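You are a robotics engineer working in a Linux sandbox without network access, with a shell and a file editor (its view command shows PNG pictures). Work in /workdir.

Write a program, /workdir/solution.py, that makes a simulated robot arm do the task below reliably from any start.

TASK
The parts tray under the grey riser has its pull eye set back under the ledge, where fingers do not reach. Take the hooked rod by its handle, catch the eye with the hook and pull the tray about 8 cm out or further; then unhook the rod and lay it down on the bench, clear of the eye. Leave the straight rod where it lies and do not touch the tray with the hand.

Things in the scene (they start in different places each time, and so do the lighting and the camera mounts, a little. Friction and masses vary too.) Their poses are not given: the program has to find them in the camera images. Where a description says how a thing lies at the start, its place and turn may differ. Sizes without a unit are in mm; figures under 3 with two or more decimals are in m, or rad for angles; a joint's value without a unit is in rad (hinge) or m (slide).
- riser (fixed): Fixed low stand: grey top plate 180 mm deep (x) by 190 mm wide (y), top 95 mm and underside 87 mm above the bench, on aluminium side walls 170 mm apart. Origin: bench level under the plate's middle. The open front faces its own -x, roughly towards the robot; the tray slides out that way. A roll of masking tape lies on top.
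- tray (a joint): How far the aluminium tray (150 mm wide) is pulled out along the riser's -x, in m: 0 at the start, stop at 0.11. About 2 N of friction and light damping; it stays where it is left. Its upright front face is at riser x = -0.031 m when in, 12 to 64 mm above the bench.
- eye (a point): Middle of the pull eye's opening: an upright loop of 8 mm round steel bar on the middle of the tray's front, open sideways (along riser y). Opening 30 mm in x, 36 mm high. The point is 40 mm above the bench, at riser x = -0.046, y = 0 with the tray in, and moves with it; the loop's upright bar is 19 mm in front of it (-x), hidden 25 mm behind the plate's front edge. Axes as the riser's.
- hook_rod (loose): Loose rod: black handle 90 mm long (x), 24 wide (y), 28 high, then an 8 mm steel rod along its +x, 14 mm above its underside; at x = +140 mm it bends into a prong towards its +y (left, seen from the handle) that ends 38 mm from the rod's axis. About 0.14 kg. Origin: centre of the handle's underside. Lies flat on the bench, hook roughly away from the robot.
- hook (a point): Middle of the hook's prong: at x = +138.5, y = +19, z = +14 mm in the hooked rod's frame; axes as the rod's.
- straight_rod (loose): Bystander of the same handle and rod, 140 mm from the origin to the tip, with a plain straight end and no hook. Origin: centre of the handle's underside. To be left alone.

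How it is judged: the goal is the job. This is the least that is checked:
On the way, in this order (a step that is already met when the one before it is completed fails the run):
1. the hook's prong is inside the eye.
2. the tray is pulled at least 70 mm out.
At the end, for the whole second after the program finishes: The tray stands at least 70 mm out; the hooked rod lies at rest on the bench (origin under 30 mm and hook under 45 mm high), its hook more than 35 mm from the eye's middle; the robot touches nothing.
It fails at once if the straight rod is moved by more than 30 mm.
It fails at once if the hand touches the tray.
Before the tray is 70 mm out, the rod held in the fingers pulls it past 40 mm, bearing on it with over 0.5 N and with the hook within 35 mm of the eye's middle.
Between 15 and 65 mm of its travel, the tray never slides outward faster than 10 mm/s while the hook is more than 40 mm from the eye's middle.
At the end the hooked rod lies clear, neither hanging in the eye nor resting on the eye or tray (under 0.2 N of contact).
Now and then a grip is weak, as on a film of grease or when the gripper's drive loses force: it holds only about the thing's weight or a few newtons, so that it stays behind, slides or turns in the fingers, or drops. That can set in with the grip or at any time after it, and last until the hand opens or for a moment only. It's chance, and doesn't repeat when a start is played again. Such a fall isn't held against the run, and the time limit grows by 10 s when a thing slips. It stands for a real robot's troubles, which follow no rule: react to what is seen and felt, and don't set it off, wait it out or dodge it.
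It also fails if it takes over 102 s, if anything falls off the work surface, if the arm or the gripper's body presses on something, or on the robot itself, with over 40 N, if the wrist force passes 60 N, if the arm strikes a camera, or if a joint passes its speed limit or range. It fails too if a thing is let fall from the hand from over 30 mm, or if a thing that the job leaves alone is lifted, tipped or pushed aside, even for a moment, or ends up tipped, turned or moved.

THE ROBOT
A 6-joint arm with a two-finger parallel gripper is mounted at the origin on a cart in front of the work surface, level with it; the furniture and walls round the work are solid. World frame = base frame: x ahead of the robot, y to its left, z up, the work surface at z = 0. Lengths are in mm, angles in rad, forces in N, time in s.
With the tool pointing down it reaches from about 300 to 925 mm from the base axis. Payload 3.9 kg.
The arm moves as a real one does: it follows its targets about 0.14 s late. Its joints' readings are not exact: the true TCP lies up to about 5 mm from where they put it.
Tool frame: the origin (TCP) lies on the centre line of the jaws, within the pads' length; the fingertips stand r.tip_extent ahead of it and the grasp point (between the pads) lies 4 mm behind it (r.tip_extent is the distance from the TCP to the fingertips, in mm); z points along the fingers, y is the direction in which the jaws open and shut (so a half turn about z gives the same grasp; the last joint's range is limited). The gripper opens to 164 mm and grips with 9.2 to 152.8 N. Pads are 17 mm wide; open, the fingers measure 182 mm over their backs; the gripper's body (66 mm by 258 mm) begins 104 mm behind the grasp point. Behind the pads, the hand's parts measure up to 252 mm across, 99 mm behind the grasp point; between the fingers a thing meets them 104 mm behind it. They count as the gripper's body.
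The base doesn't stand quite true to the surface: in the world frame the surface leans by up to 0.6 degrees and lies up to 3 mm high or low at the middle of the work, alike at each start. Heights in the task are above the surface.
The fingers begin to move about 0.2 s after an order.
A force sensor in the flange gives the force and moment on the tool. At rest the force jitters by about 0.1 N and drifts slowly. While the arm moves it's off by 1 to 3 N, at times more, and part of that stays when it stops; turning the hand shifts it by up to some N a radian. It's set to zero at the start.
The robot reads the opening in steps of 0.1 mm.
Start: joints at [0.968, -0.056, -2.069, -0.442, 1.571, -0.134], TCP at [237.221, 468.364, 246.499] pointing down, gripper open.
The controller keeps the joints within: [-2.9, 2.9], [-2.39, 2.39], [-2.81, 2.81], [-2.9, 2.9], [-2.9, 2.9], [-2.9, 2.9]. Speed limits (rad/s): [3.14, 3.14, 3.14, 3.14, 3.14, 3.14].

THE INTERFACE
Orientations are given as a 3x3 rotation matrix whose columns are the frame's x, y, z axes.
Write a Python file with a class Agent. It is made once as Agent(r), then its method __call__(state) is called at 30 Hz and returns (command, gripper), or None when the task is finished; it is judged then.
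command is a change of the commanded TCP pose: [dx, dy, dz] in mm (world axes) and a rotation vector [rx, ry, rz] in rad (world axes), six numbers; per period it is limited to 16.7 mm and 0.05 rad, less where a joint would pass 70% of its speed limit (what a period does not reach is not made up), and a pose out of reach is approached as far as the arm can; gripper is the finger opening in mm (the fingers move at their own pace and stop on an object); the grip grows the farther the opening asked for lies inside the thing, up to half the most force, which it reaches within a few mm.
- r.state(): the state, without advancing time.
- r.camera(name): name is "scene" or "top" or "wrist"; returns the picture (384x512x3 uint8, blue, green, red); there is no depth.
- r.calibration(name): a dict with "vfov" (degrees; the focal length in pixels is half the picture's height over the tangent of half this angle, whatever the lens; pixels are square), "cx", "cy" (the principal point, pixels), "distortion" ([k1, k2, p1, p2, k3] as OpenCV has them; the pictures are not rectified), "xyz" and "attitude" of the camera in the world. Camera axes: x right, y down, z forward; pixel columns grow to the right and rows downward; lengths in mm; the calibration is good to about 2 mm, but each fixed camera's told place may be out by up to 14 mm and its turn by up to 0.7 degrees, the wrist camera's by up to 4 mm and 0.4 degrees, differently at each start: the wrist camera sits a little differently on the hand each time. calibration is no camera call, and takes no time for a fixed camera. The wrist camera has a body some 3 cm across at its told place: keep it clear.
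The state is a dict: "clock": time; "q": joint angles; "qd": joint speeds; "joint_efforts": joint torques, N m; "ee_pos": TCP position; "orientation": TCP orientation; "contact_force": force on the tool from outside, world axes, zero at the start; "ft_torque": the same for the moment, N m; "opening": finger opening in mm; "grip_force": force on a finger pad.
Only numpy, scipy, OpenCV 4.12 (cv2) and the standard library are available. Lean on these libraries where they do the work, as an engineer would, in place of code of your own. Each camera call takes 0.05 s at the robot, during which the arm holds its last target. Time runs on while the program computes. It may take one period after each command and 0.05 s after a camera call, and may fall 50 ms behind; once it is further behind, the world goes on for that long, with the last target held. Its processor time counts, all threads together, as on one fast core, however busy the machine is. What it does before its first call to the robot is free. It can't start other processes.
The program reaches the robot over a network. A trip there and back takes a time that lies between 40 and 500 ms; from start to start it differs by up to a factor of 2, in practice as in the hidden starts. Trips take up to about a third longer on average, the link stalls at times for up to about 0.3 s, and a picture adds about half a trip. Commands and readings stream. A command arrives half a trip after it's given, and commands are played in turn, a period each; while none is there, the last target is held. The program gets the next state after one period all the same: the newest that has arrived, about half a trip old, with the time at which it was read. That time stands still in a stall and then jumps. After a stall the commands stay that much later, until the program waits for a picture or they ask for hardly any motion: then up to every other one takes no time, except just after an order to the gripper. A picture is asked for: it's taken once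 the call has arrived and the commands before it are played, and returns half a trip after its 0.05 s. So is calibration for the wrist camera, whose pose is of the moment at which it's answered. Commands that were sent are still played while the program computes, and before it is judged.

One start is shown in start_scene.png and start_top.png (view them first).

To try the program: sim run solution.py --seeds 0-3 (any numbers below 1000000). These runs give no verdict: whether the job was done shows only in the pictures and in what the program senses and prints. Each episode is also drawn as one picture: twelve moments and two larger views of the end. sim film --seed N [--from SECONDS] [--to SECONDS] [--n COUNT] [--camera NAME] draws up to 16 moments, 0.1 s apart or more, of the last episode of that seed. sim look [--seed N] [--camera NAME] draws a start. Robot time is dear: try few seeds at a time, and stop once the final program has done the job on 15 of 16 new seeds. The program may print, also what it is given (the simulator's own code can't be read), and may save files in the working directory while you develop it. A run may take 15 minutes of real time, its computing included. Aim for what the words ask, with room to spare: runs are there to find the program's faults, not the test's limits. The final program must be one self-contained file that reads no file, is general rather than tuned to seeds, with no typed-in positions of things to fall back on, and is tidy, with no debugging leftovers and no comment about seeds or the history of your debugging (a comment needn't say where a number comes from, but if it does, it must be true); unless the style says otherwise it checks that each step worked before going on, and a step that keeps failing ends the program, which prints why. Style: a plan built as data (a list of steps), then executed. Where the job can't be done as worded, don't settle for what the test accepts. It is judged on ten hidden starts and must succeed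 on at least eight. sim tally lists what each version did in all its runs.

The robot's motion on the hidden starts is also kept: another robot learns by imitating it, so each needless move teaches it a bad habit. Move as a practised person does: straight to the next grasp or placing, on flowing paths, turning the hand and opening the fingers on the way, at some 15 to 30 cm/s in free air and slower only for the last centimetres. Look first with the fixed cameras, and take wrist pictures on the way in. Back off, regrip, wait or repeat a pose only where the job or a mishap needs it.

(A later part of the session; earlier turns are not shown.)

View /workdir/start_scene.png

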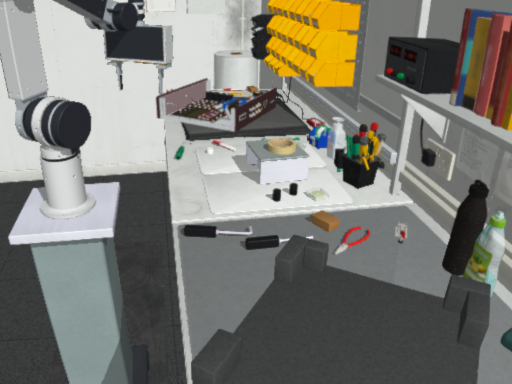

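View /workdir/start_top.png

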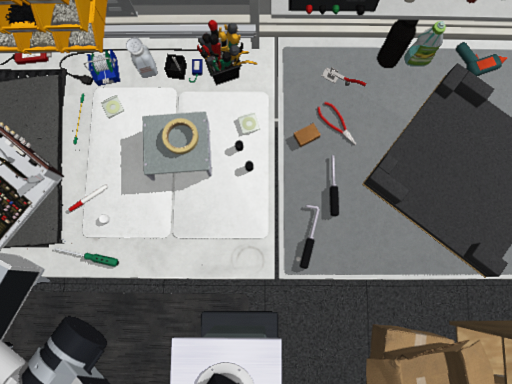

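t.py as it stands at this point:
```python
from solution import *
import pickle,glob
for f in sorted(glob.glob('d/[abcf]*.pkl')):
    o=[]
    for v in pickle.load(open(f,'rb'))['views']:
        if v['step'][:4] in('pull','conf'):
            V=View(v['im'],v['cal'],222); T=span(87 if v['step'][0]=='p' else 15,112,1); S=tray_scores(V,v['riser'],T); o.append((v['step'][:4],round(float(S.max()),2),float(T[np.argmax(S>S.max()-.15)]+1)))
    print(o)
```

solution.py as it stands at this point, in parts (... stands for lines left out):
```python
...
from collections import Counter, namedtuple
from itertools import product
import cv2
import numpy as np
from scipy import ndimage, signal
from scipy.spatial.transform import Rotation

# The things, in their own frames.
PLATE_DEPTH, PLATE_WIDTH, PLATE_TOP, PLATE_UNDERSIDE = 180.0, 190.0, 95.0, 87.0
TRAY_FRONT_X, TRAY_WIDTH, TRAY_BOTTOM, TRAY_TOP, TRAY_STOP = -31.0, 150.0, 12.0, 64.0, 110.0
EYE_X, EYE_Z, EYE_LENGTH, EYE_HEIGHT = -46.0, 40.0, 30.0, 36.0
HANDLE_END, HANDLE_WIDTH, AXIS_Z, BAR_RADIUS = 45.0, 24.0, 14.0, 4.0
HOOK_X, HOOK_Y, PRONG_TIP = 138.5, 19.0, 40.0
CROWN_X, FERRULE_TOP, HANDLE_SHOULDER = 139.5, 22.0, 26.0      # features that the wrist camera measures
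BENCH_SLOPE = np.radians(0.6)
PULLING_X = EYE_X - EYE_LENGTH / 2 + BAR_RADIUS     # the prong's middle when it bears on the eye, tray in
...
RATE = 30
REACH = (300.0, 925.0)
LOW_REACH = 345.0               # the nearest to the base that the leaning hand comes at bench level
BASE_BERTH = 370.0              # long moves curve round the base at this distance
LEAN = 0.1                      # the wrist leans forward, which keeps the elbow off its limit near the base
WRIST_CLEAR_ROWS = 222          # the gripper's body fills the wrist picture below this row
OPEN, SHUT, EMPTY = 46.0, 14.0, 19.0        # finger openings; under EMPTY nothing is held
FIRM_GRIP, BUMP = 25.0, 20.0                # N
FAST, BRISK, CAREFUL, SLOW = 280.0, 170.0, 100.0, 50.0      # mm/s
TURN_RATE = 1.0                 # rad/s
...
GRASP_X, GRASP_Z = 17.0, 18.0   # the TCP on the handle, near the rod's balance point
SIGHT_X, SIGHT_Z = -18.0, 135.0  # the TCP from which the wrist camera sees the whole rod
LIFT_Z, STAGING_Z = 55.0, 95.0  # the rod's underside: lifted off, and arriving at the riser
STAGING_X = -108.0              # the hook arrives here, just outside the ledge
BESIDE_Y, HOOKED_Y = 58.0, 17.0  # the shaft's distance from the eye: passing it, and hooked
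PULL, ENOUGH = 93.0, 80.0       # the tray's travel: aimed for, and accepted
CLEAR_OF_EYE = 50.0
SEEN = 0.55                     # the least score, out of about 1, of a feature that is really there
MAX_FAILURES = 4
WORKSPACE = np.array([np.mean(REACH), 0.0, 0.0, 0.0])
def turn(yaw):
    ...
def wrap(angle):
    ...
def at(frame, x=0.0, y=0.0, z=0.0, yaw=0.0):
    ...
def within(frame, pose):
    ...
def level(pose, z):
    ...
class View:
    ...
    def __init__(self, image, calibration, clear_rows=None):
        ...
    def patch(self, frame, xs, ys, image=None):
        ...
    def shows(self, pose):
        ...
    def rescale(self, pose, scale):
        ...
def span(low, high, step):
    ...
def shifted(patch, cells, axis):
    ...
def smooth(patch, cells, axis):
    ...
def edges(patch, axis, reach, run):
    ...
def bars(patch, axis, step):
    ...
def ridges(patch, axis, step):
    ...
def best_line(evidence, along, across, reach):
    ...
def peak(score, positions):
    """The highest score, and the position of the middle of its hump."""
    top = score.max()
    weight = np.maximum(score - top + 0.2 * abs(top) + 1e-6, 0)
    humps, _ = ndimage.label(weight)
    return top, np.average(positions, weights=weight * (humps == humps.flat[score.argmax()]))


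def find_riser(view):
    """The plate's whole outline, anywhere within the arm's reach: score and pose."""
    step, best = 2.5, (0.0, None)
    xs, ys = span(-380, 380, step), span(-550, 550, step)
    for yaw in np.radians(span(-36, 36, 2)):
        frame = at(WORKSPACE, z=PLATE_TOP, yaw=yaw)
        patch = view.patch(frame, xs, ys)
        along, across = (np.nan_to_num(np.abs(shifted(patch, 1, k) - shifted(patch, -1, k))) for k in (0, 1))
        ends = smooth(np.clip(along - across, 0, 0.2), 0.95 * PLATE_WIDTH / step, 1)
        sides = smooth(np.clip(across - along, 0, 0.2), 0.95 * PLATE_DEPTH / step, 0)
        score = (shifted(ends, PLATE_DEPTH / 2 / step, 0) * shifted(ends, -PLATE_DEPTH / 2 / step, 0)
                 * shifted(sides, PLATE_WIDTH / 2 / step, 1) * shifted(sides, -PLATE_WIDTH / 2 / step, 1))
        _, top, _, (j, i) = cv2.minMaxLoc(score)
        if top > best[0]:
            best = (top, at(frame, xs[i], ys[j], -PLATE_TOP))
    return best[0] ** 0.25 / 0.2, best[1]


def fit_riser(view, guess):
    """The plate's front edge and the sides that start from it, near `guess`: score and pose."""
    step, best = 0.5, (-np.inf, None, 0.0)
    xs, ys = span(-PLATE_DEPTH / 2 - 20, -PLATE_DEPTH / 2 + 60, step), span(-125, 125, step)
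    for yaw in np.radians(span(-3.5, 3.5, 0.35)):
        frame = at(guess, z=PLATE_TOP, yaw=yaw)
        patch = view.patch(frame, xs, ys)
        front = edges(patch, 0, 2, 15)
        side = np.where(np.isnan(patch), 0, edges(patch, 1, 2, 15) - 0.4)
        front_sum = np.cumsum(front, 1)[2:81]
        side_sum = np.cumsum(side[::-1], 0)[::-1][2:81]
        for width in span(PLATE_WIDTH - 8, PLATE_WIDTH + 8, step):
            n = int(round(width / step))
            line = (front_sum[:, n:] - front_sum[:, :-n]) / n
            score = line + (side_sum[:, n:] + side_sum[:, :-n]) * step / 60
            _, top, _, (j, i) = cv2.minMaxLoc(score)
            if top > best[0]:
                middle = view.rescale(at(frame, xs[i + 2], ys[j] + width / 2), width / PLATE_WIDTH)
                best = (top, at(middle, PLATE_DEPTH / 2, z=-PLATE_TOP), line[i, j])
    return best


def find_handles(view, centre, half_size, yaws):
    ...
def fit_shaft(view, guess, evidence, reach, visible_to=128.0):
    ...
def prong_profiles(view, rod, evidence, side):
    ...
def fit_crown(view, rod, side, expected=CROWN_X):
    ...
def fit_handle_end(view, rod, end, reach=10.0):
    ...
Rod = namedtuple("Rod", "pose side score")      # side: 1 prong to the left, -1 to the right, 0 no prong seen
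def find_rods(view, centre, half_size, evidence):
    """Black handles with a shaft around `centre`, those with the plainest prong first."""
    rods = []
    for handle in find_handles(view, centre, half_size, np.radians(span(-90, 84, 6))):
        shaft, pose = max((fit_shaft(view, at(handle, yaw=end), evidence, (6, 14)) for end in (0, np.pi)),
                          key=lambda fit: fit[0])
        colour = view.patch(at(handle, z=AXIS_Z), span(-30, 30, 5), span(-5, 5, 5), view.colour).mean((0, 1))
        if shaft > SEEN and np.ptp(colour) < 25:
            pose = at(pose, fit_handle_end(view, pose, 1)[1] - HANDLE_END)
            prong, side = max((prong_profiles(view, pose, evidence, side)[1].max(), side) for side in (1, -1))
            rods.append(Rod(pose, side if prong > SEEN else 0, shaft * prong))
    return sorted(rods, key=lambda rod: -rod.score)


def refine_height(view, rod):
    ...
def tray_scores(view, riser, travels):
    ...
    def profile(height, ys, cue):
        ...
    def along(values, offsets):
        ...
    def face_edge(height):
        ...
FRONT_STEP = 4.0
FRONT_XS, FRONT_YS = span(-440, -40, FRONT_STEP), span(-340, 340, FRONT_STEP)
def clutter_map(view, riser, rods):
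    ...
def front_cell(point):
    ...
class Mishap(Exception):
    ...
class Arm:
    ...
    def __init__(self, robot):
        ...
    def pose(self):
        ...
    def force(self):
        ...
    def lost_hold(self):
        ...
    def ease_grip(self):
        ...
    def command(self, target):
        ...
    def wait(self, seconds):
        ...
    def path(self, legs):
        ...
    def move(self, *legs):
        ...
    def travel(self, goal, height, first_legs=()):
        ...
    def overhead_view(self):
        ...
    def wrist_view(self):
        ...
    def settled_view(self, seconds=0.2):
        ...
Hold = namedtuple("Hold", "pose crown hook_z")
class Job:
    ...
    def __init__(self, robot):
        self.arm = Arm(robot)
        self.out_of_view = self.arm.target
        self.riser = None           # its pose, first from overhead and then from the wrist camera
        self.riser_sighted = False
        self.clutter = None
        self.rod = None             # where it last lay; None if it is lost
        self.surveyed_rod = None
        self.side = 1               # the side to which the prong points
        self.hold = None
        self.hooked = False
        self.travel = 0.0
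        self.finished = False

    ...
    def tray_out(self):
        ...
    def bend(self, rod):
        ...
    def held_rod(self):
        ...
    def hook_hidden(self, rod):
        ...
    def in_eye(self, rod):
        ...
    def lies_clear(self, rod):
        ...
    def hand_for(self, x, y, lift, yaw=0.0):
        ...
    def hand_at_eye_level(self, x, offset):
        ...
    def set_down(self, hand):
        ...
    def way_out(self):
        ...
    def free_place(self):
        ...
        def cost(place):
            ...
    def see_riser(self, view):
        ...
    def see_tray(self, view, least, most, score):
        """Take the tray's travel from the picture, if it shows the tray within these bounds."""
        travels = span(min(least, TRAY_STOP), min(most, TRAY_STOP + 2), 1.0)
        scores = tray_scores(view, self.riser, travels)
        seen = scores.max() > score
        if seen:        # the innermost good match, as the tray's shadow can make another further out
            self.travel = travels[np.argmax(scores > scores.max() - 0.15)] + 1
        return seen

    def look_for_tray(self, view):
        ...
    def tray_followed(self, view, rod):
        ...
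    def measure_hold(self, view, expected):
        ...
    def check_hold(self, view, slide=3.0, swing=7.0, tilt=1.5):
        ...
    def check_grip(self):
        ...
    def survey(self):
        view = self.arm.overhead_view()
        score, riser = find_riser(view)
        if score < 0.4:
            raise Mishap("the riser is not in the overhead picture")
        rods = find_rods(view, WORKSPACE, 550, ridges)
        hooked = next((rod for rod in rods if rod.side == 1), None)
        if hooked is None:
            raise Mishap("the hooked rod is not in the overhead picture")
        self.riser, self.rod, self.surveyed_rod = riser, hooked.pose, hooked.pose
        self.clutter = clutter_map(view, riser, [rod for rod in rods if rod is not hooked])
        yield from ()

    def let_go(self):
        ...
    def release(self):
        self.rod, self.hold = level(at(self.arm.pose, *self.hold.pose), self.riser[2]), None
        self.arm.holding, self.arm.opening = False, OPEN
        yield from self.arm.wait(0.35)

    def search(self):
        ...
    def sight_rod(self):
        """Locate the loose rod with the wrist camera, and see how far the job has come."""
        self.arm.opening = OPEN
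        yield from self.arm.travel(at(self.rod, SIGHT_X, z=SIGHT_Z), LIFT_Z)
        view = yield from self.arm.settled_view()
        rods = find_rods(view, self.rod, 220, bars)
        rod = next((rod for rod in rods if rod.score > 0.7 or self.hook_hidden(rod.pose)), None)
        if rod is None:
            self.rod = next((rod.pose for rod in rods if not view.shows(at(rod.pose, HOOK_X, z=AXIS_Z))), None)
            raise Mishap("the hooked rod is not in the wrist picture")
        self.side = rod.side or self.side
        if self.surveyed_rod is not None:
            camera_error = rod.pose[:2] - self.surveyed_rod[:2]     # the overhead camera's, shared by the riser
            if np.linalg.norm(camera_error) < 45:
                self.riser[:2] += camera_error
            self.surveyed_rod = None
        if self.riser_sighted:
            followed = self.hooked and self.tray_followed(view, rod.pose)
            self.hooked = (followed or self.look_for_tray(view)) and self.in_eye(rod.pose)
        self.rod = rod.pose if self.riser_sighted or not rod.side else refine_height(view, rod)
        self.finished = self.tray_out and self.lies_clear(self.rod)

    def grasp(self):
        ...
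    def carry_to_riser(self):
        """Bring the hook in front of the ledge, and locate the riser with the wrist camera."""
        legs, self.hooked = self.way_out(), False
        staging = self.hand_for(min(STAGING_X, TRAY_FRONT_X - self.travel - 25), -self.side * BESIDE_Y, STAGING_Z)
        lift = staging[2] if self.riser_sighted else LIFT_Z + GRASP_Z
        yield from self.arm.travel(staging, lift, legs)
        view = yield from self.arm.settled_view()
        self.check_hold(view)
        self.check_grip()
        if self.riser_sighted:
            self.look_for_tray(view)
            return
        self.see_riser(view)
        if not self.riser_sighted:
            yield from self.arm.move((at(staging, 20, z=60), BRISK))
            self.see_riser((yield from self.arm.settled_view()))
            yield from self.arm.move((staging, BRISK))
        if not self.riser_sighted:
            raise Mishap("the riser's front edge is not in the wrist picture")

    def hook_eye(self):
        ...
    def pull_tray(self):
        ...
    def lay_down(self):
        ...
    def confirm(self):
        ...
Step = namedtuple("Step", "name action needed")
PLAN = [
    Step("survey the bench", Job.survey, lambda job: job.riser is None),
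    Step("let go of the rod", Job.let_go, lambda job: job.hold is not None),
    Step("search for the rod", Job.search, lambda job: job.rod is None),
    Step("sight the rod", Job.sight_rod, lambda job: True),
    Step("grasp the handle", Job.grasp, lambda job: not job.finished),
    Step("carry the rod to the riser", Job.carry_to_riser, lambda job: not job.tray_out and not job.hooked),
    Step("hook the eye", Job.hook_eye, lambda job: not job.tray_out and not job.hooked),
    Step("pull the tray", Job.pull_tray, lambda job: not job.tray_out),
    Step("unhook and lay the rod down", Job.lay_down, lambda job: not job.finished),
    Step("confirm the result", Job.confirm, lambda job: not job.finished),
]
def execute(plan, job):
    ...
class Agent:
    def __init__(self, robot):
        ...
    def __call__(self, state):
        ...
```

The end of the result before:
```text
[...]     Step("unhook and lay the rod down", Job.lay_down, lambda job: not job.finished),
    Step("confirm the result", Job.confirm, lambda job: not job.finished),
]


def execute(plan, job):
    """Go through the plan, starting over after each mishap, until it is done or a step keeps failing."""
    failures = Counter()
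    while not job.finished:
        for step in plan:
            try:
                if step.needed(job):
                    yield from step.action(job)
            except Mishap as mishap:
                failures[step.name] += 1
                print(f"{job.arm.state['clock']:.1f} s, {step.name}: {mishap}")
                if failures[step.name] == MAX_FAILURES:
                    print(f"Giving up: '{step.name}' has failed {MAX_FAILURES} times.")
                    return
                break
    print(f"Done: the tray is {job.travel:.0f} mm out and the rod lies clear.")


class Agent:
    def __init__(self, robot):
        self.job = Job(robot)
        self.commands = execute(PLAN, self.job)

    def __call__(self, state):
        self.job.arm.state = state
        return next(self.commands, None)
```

```bash
cd /workdir; python3 - <<'E'
s=open('solution.py').read()
def rep(a,b):
    global s
    assert s.count(a)==1,(s.count(a),a); s=s.replace(a,b)
rep("scores.max() - 0.15)] + 1","scores.max() - 0.15)] + 2")
rep("            rods.append(Rod(pose, side if prong > SEEN else 0, shaft * prong))","            rods.append(Rod(pose, side, shaft * prong) if prong > SEEN else Rod(pose, 0, 0.0))")
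rep("        self.side = rod.side or self.side\n","        if not self.hook_hidden(rod.pose):\n            self.side = rod.side\n")
rep("near `guess`: score and pose.\"\"\"\n    step, best = 0.5","near `guess`: score, pose, the edge's own score.\"\"\"\n    step, best = 0.5")
rep('''        self.arm.holding, self.arm.opening = False, OPEN
''','''        if self.hooked and self.arm.lost_hold:
            self.rod = at(self.rod, HANDLE_END)     # the tray has held it back
        self.arm.holding, self.arm.opening = False, OPEN
''')
open('solution.py','w').write(s)
E
sed -i "s/MODES={/MODES={'stay':('pull',0,30,26.),/" x4.py
inj(){ (cat solution.py; sed "s/@@/$1/" x4.py; cat devtail.py) > dev.py; echo "=== $1"; sim run dev.py --seeds $2 | cut -c1-220; }
inj stay 18-19
for s in $(seq 200 239); do sim look --seed $s --camera top; done | sed 's/picture: //' > looks.txt
cat > t.py <<'E'
from solution import *
import pickle,glob,u
cal=pickle.load(open(sorted(glob.glob('d/p*'))[0],'rb'))['top'][1]; o=[]; A=[]
for f in open('looks.txt').read().split():
    im=cv2.imread(f); v=View(im,cal); s,r=find_riser(v); R=find_rods(v,WORKSPACE,550,ridges)
    A.append((round(s,2),[round(float(x.score),2)*x.side for x in R]))
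    cv2.polylines(im,[u.proj(cal,[at(r,x,y,95)[:3] for x,y in((90,95),(90,-95),(-90,-95),(-90,95))]).round().astype('i4')],True,(0,0,255))
    h=next((x for x in R if x.side==1),None)
    if h: cv2.polylines(im,[u.proj(cal,[at(h.pose,x,y,14)[:3] for x,y in((0,0),(140,0),(137,38))]).round().astype('i4')],False,(0,0,255))
    o.append(im[80:280,115:365])
print(A); cv2.imwrite('m.png',np.vstack([np.hstack(o[k:k+8]) for k in range(0,40,8)]))
E
python3 t.py
```

View /workdir/m.png

```text
=== stay
seed 18: ran (31.2 s, 0.36 s of it while the program computed)
  peaks (forces smoothed over 0.04 s; joint_speed as a share of its limit): {'wrist_N': 5.43, 'joint_speed': 0.46}
  printed:
    0.2 > survey the bench
        find_rods (([ 535.3  -250.1     0.      0.32], 1, 0.75), ([ 452.85 -321.2     0.     -0.3 ], 0, 0.00))
    0.2 > sight the rod
        find_rods (([ 532.37 -269.51    0.      0.32], 1, 1.17))
    5.0 > grasp the handle
        hold ([-18.98  -0.67 -18.    -0.03], 139.77, 14.00) hook [119.48  -4.14] grip 76 23.491
    7.2 > carry the rod to the riser
        hold ([-19.02  -0.75 -18.    -0.02], 139.74, 14.00) hook [119.45  -3.91] grip 76 23.491
        fit_riser (1.15, [622.21 139.05   1.84  -0.09], 0.82)
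    10.0 > hook the eye
        fit_riser (1.81, [620.28 139.49   2.28  -0.1 ], 0.90)
        hold ([-19.01  -0.46 -18.    -0.03], None, 14.00) hook [119.44  -4.12] grip 76 23.491
    12.6 > pull the tray
    14.6 s, pull the tray: the rod slipped out of the fingers
    14.6 > let go of the rod
    14.9 > sight the rod
        find_rods (([435.68 146.25   2.28  -0.13], 0, 0.00))
    16.3 > grasp the handle
    19.3 s, grasp the handle: the grip is weak
    19.3 > let go of the rod
    19.6 > sight the rod
        find_rods (([434.08 145.45   2.28  -0.13], 0, 0.00))
    21.2 > grasp the handle
        hold ([-19.43  -0.74 -22.    -0.01], None, 26.00) hook [119.06  -2.48] grip 76 23.351999999999997
    23.5 > pull the tray
        hold ([-19.42  -1.17 -22.    -0.01], 142.74, 26.00) hook [119.08  -2.21] grip 76 23.351999999999997
        tray 87..115 best 0.70 at 90
    25.5 > unhook and lay the rod down
    28.1 > confirm the result
        find_rods (([372.67 -28.33   2.28   0.8 ], 1, 1.30))
        tray 15..110 best 0.00 at 15
    Done: the tray is 89 mm out and the rod lies clear.
    min q3 -2.693 max fz 5.7 track [-0.13  0.35 -0.03  0.  ]
seed 19: ran (25.29 s, 0.49 s of it while the program computed)
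  peaks (forces smoothed over 0.04 s; joint_speed as a share of its limit): {'wrist_N': 4.25, 'joint_speed': 0.29}
  printed:
    0.1 > survey the bench
        find_rods (([ 415.83 -293.08    0.      0.22], 1, 0.92), ([ 479.96 -353.08    0.     -0.  ], 0, 0.00), ([ 584.1  -451.44    0.     -2.28], 0, 0.00))
    0.1 > sight the rod
        find_rods (([ 404.28 -314.11    0.      0.22], 1, 1.19), ([ 469.21 -374.83    0.     -0.03], 0, 0.00))
    4.7 > grasp the handle
        hold ([-19.37   1.87 -18.    -0.02], 139.99, 14.00) hook [119.11  -0.59] grip 76 23.63
    6.9 > carry the rod to the riser
        hold ([-19.33   2.38 -18.    -0.02], 139.95, 14.00) hook [119.13  -0.83] grip 76 23.63
        fit_riser (1.12, [744.78 143.78   0.62  -0.09], 0.84)
    9.8 > hook the eye
        fit_riser (1.82, [741.22 143.92   0.18  -0.11], 0.81)
        hold ([-19.32   2.26 -18.    -0.02], None, 14.00) hook [119.15  -0.71] grip 76 23.63
    12.4 > pull the tray
    14.3 s, pull the tray: the rod slipped out of the fingers
    14.3 > let go of the rod
    14.6 > sight the rod
        find_rods (([559.29 146.86   0.18  -0.08], 0, 0.00))
    16.0 > grasp the handle
        hold ([-21.55   1.84 -22.     0.01], None, 26.00) hook [116.95   2.72] grip 76 23.491
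    18.5 > pull the tray
        hold ([-21.58   1.82 -22.     0.01], 142.84, 26.00) hook [116.92   2.56] grip 76 23.491
        tray 87..115 best 0.73 at 89
    20.4 > unhook and lay the rod down
    22.2 > confirm the result
        find_rods (([454.64  89.38   0.18  -0.1 ], 1, 1.25))
        tray 15..110 best 0.49 at 90
    Done: the tray is 89 mm out and the rod lies clear.
    min q3 -2.472 max fz 4.4 track [ 0.05  0.09  0.08 -0.  ]
seed 18 drawn, picture: /workdir/pics/film_22_18.png
seed 19 drawn, picture: /workdir/pics/film_22_19.png
2 run
[(0.73, [0.58, 0.0, 0.0]), (0.65, [0.85, 0.0]), (0.88, [0.74, 0.0, 0.0]), (0.77, [0.82, 0.0]), (0.69, [0.87, 0.0]), (0.66, [0.0, 0.0]), (0.55, [0.91, 0.0, 0.0]), (0.66, [0.98, 0.0]), (0.79, [0.47, 0.0]), (0.75, [0.95, 0.0]), (0.83, [0.93, 0.0, 0.0]), (0.84, [0.93, 0.0]), (0.8, [0.62, 0.0]), (0.91, [0.92, 0.0]), (0.86, [0.75, 0.0]), (0.95, [0.92, 0.0, 0.0]), (0.87, [0.9, 0.0]), (0.85, [0.46, 0.0]), (0.74, [0.81, 0.0]), (0.8, [0.86, 0.0, 0.0]), (0.72, [0.91, 0.0]), (0.71, [0.7, 0.0, 0.0]), (0.63, [0.69, 0.0]), (0.57, [0.89, 0.0]), (0.65, [0.64, 0.0]), (0.72, [0.66, 0.0]), (0.91, [0.92, 0.0]), (0.67, [0.93, 0.0]), (0.72, [0.94, 0.0]), (0.69, [0.88, 0.0]), (0.83, [0.86, 0.0, 0.0, 0.0]), (0.64, [0.81]), (0.88, [0.95, 0.0, 0.0]), (0.57, [0.98, 0.0]), (0.66, [0.83, 0.0]), (0.9, [0.55, 0.0]), (0.69, [0.88, 0.0]), (0.74, [0.76, 0.0, 0.0]), (0.93, [0.92, 0.0]), (0.71, [0.83, 0.0])]
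```

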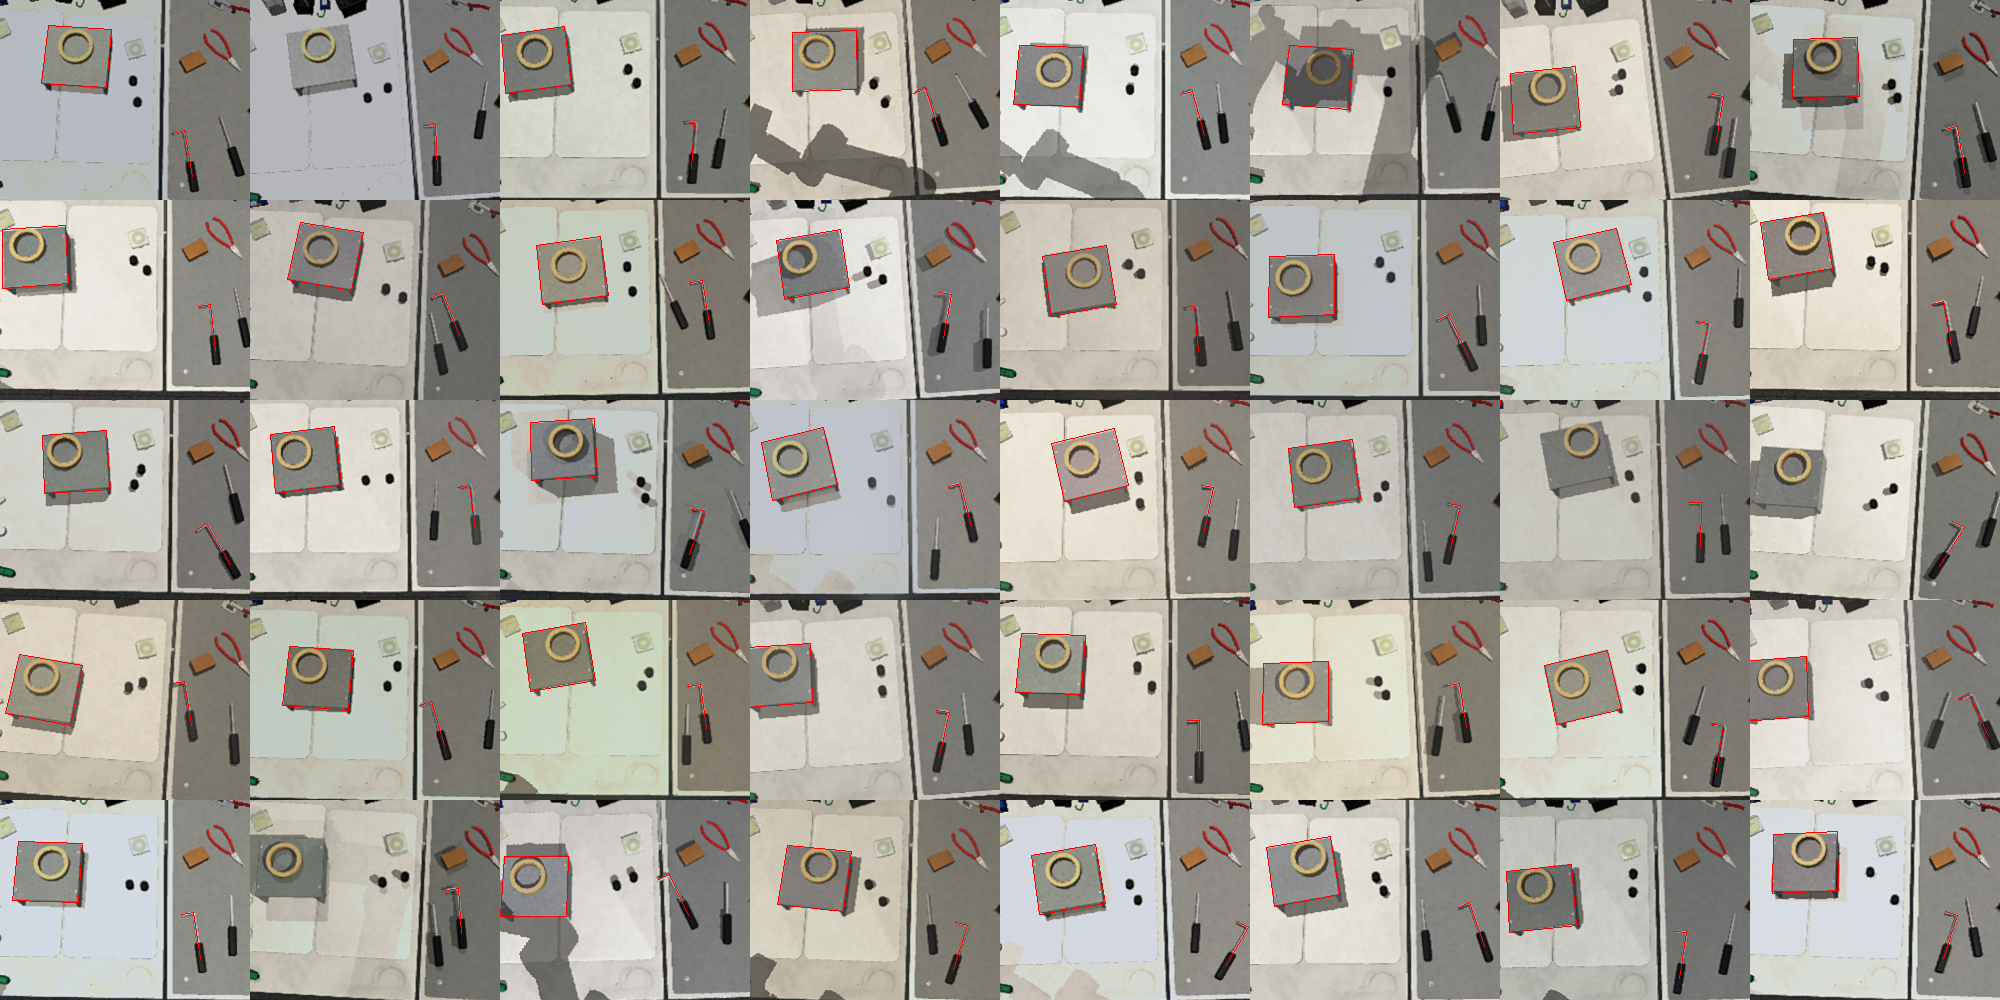

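```bash
cd /workdir; for s in $(seq 240 279); do sim look --seed $s --camera top; done | sed 's/picture: //' >> looks.txt
python3 - <<'E'
s=open('solution.py').read()
def rep(a,b):
    global s
    assert s.count(a)==1,(s.count(a),a); s=s.replace(a,b)
def between(a,b,new):
    global s
    i=s.index(a); j=s.index(b,i); s=s[:i]+new+s[j:]
between("def find_riser","def fit_riser",'''def find_tape(view):
    """The roll of masking tape on the riser, a yellowish ring anywhere within the arm's reach: score and pose."""
    step, frame = 2.5, at(WORKSPACE, z=TAPE_TOP)
    xs, ys = span(-380, 380, step), span(-550, 550, step)
    blue, green, red = cv2.split(np.log(view.patch(frame, xs, ys, view.colour).astype(np.float32) + 20))
    yellow = np.clip(np.minimum(green, red) - blue, -0.5, 0.5)
    radius = np.hypot(*np.meshgrid(span(-70, 70, step), span(-70, 70, step)))
    ring = (np.abs(radius - TAPE_RADIUS) < 6).astype(np.float32)
    match = cv2.matchTemplate(yellow, ring, cv2.TM_CCOEFF_NORMED)
    _, score, _, (j, i) = cv2.minMaxLoc(match)
    return score, at(frame, xs[i + len(ring) // 2], ys[j + len(ring) // 2], -TAPE_TOP)


def find_riser(view, tape):
    """The plate's whole outline, round the `tape` that lies on it: score and pose."""
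    step, best = 2.5, (0.0, None)
    grid = span(-170, 170, step)
    under_tape = np.outer(np.abs(grid) < 60, np.abs(grid) < 60)
    for yaw in np.radians(span(-36, 36, 1)):
        frame = at(tape, z=PLATE_TOP, yaw=yaw)
        patch = view.patch(frame, grid, grid)
        along, across = (np.nan_to_num(np.abs(shifted(patch, 1, k) - shifted(patch, -1, k))) for k in (0, 1))
        ends = smooth(np.clip(along - across, 0, 0.15), 0.95 * PLATE_WIDTH / step, 1)
        sides = smooth(np.clip(across - along, 0, 0.15), 0.95 * PLATE_DEPTH / step, 0)
        score = (shifted(ends, PLATE_DEPTH / 2 / step, 0) * shifted(ends, -PLATE_DEPTH / 2 / step, 0)
                 * shifted(sides, PLATE_WIDTH / 2 / step, 1) * shifted(sides, -PLATE_WIDTH / 2 / step, 1))
        _, top, _, (j, i) = cv2.minMaxLoc(score * under_tape)
        if top > best[0]:
            best = (top, at(frame, grid[i], grid[j], -PLATE_TOP))
    return best[0] ** 0.25 / 0.15, best[1]


''')
rep("TRAY_FRONT_X, TRAY_WIDTH, TRAY_BOTTOM","TAPE_RADIUS, TAPE_TOP = 45.0, 118.0\nTRAY_FRONT_X, TRAY_WIDTH, TRAY_BOTTOM")
between("        score, riser = find_riser(view)","        yield from ()",'''        tape_score, tape = find_tape(view)
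        score, riser = find_riser(view, tape)
        if min(tape_score, score) < 0.35:
            raise Mishap("the riser is not in the overhead picture")
        rods = sorted(find_rods(view, WORKSPACE, 550, ridges), key=lambda rod: rod.side != 1)
        if not rods:
            raise Mishap("no rod is in the overhead picture")
        self.riser, self.rod, self.surveyed = riser, rods[0].pose, [rod.pose for rod in rods]
        self.clutter = clutter_map(view, riser, rods)
''')
rep("        self.surveyed_rod = None\n        self.side","        self.surveyed = []          # the rods seen from overhead, until the hooked one is known\n        self.side")
between("            self.rod = next((rod.pose for rod in rods if not view.shows","        if self.riser_sighted:\n            followed",'''            elsewhere = [pose for pose in [rod.pose for rod in rods] + self.surveyed
                         if not (view.shows(pose) and view.shows(at(pose, HOOK_X)))]
            self.rod = elsewhere[0] if elsewhere else None
            raise Mishap("the hooked rod is not in the wrist picture")
        if not self.hook_hidden(rod.pose):
            self.side = rod.side
        errors = sorted((rod.pose[:2] - pose[:2] for pose in self.surveyed), key=np.linalg.norm)
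        if errors and np.linalg.norm(errors[0]) < 45:
            self.riser[:2] += errors[0]         # the overhead camera is out by as much at the riser
        self.surveyed = []
''')
open('solution.py','w').write(s)
E
cat > t.py <<'E'
from solution import *
import pickle,glob,u
cal=pickle.load(open(sorted(glob.glob('d/p*'))[0],'rb'))['top'][1]; o=[]; A=[]
for f in open('looks.txt').read().split():
    im=cv2.imread(f); v=View(im,cal); ts,t=find_tape(v); s,r=find_riser(v,t); R=sorted(find_rods(v,WORKSPACE,550,ridges),key=lambda r:r.side!=1)
    A.append((ts,s,R[0].score*R[0].side,*within(r,t)[:2]))
    cv2.polylines(im,[u.proj(cal,[at(r,x,y,95)[:3] for x,y in((90,95),(90,-95),(-90,-95),(-90,95))]).round().astype('i4')],True,(0,0,255))
    cv2.polylines(im,[u.proj(cal,[at(R[0].pose,x,y,14)[:3] for x,y in((0,0),(140,0),(137,38))]).round().astype('i4')],False,(0,0,255))
    o.append(im[80:276,115:365])
A=np.array(A); print(np.sort(A,0)[[0,1,2,3,40,-2,-1]].round(2)); print(np.argsort(A,0)[:4,:3]+200)
cv2.imwrite('m.png',np.vstack([np.hstack(o[k:k+8]) for k in range(0,80,8)]))
E
python3 t.py
```

View /workdir/m.png

```text
[[  0.82   0.56   0.    10.   -27.5 ]
 [  0.83   0.62   0.    10.   -27.5 ]
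 [  0.83   0.64   0.46  10.   -27.5 ]
 [  0.84   0.64   0.47  10.   -25.  ]
 [  0.87   0.85   0.85  22.5    0.  ]
 [  0.91   0.98   0.98  37.5   30.  ]
 [  0.91   0.98   0.98  45.    30.  ]]
[[233 233 205]
 [234 249 256]
 [208 223 217]
 [223 201 208]]
```

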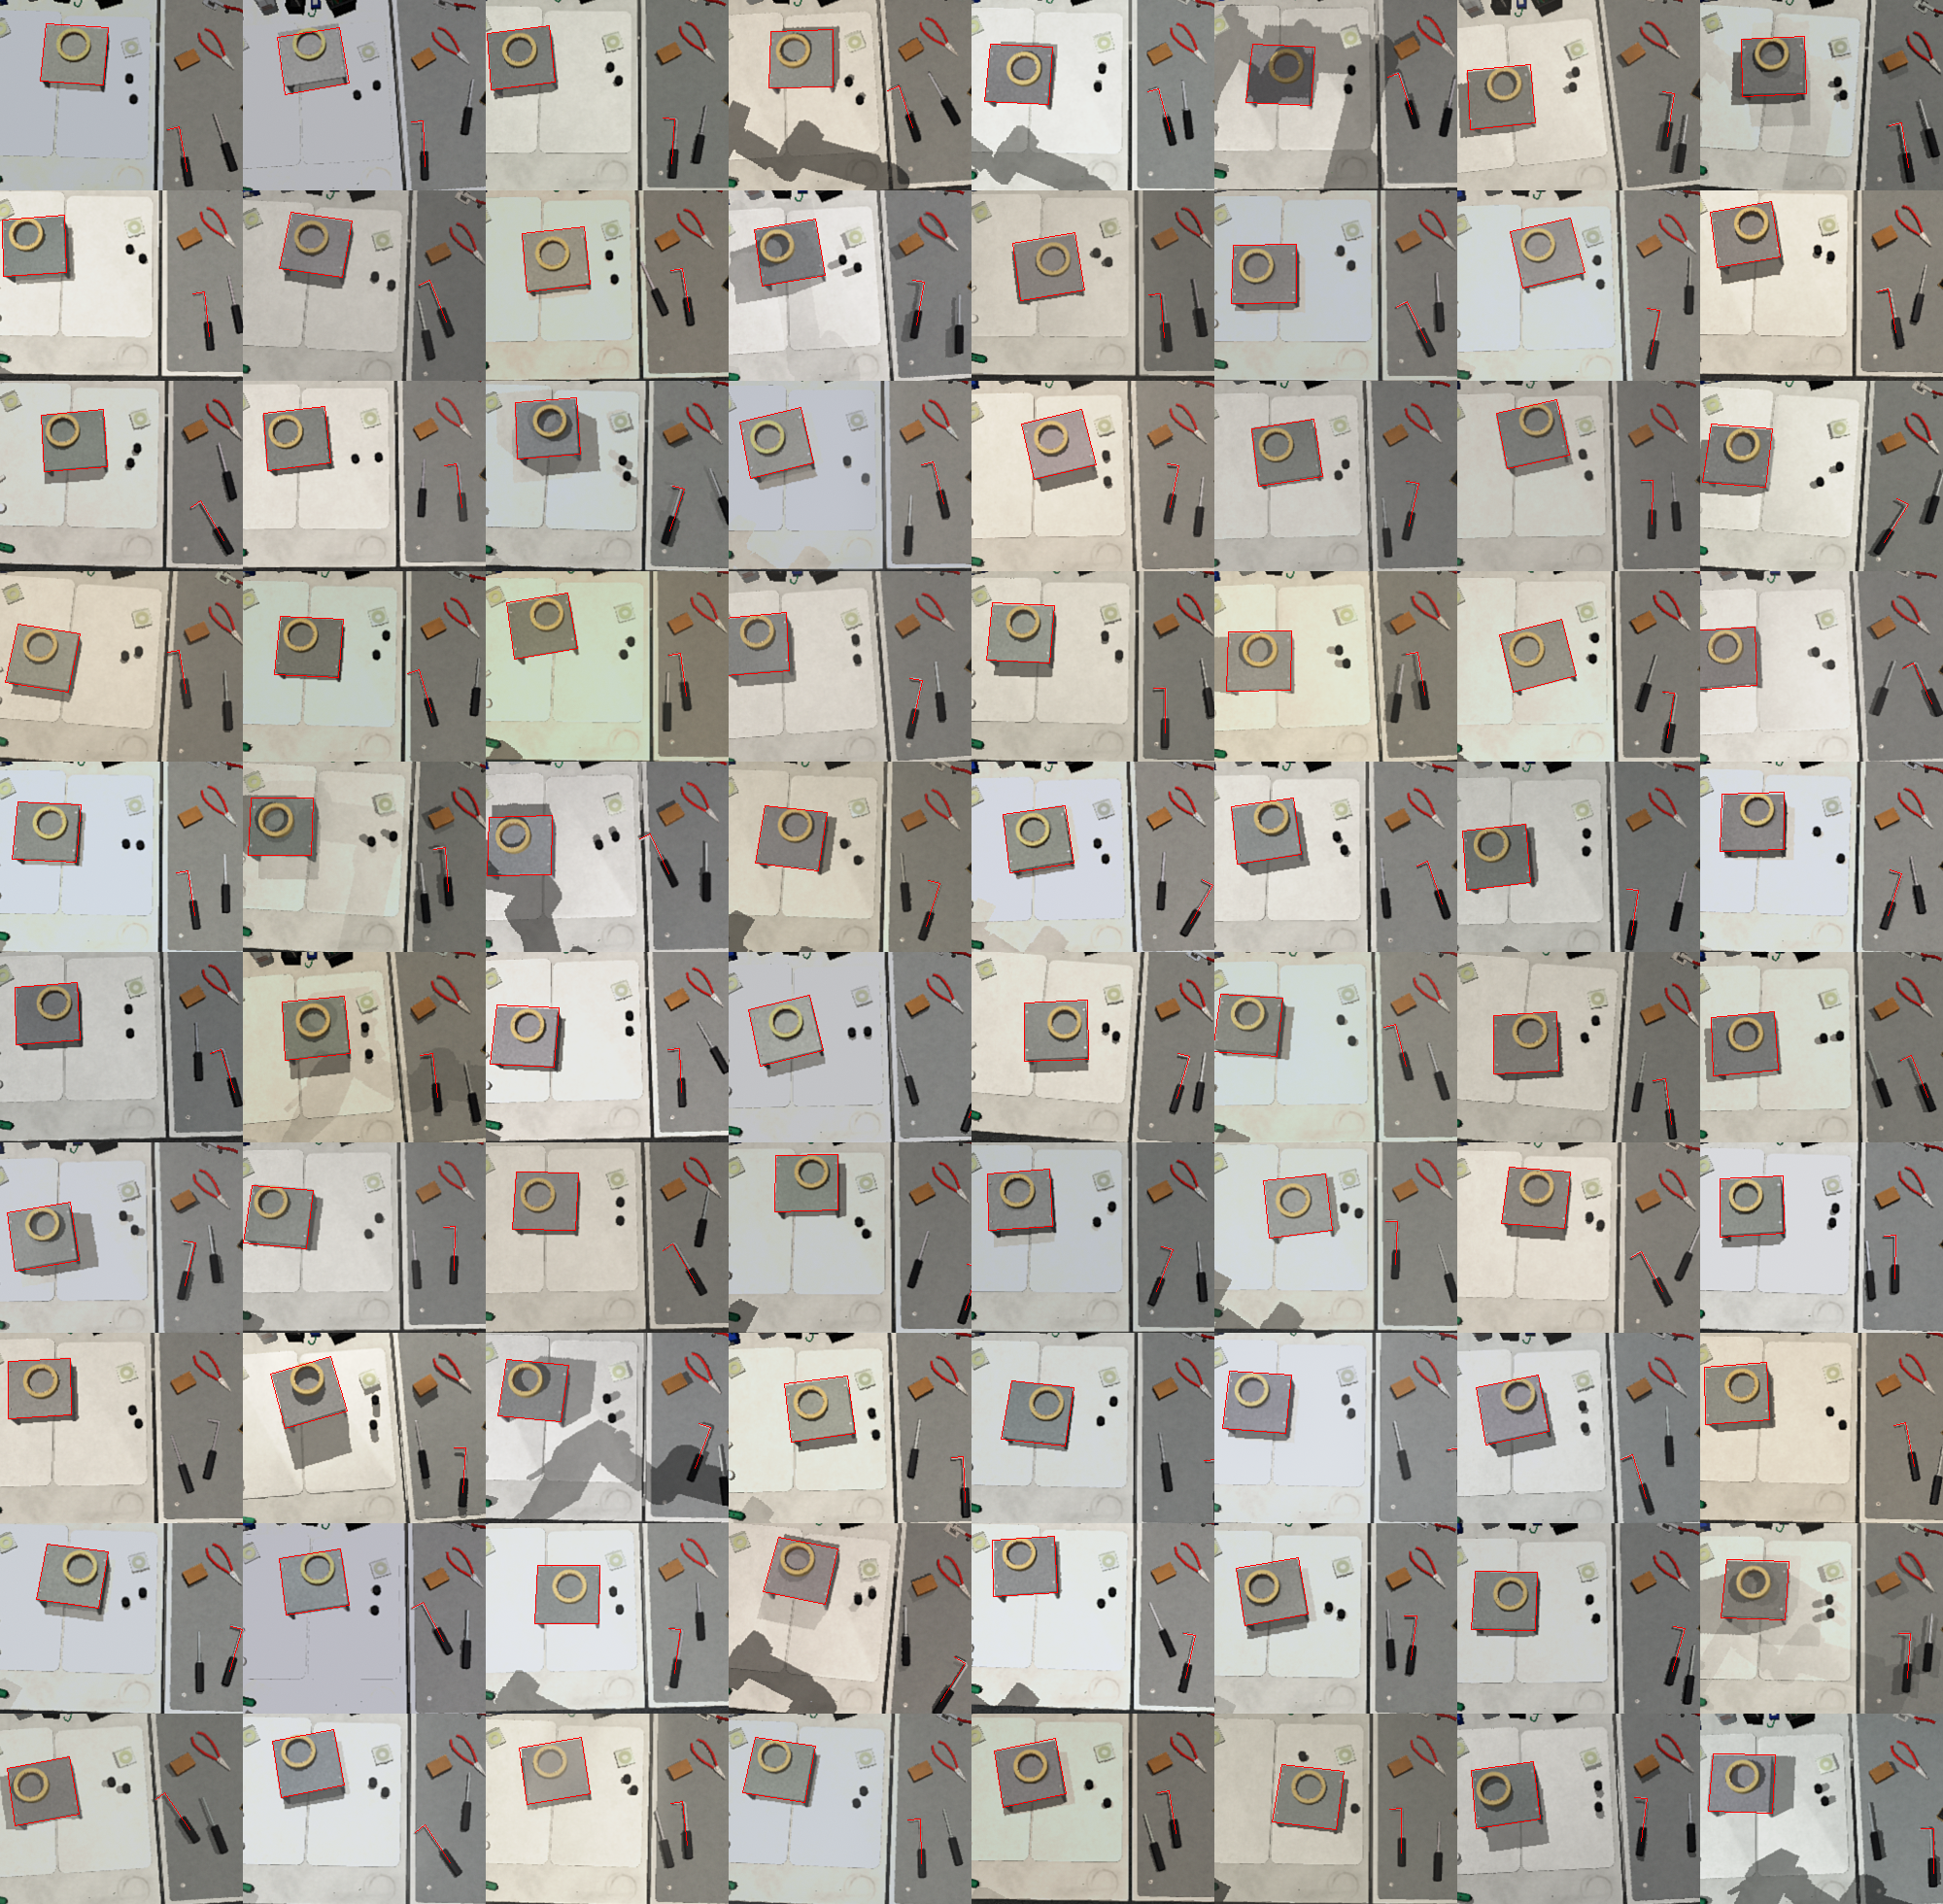

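```bash
cd /workdir; cat > t2.py <<'E'
from solution import *
import pickle,glob,u
np.set_printoptions(precision=2,suppress=True)
cal=pickle.load(open(sorted(glob.glob('d/p*'))[0],'rb'))['top'][1]; F=open('looks.txt').read().split(); o=[]
for k in (56,5,17,8):
    im=cv2.imread(F[k]); v=View(im,cal); print(k); o.append(cv2.resize(im[140:280,260:380],None,fx=4,fy=4,interpolation=cv2.INTER_CUBIC))
    for h in find_handles(v,WORKSPACE,550,np.radians(span(-90,84,6))):
        f=[fit_shaft(v,at(h,yaw=e),ridges,(6,14)) for e in (0,np.pi)]; p=max(f,key=lambda x:x[0])[1]; p=at(p,fit_handle_end(v,p,1)[1]-45)
        print(' ',h,np.array([f[0][0],f[1][0]]),np.array([prong_profiles(v,p,ridges,s)[1].max() for s in(1,-1)]))
cv2.imwrite('m.png',np.hstack(o))
E
python3 t2.py
```

View /workdir/m.png

```text
56
  [ 518.86 -284.24    0.     -0.21] [0.5  0.05] [0.8  0.07]
  [ 475.71 -210.05    0.      0.31] [0.53 0.02] [0.05 0.04]
  [193.24 449.04   0.     1.26] [0.28 0.24] [0.06 0.05]
  [385.4  398.42   0.     1.47] [0.46 0.02] [0.01 0.91]
  [685.56 570.15   0.     0.21] [0.13 0.77] [0.12 0.16]
5
  [ 573.33 -248.58    0.      0.21] [0.91 0.03] [0.04 0.03]
  [ 550.35 -353.08    0.     -0.31] [0.89 0.03] [0.09 0.02]
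  [ 147.61 -599.38    0.     -1.47] [0.61 0.12] [-0.02  0.1 ]
  [ 135.   -547.5     0.     -1.57] [0.53 0.18] [0.62 0.04]
  [398.89 645.08   0.     1.26] [0.12 0.27] [0.02 0.09]
17
  [ 549.59 -191.98    0.     -0.1 ] [0.62 0.03] [0.07 0.03]
  [208.92 415.03   0.     1.15] [0.21 0.26] [0.12 0.06]
  [ 537.5 -315.     0.     0. ] [0.7  0.02] [0.65 0.07]
  [ 160.   -545.      0.     -1.57] [0.44 0.17] [0.03 0.12]
  [409.12 692.6    0.     1.15] [0.   0.16] [0.03 0.65]
8
  [ 528.56 -373.32    0.      0.1 ] [0.7  0.03] [0.05 0.06]
  [ 476.37 -283.28    0.      0.1 ] [ 0.62 -0.04] [0.77 0.07]
  [417.01 378.92   0.     1.36] [0.51 0.09] [0.01 0.97]
  [214.85 391.24   0.     1.05] [0.27 0.19] [0.06 0.07]
  [ 155.   -550.      0.     -1.57] [0.45 0.24] [-0.03  0.05]
```

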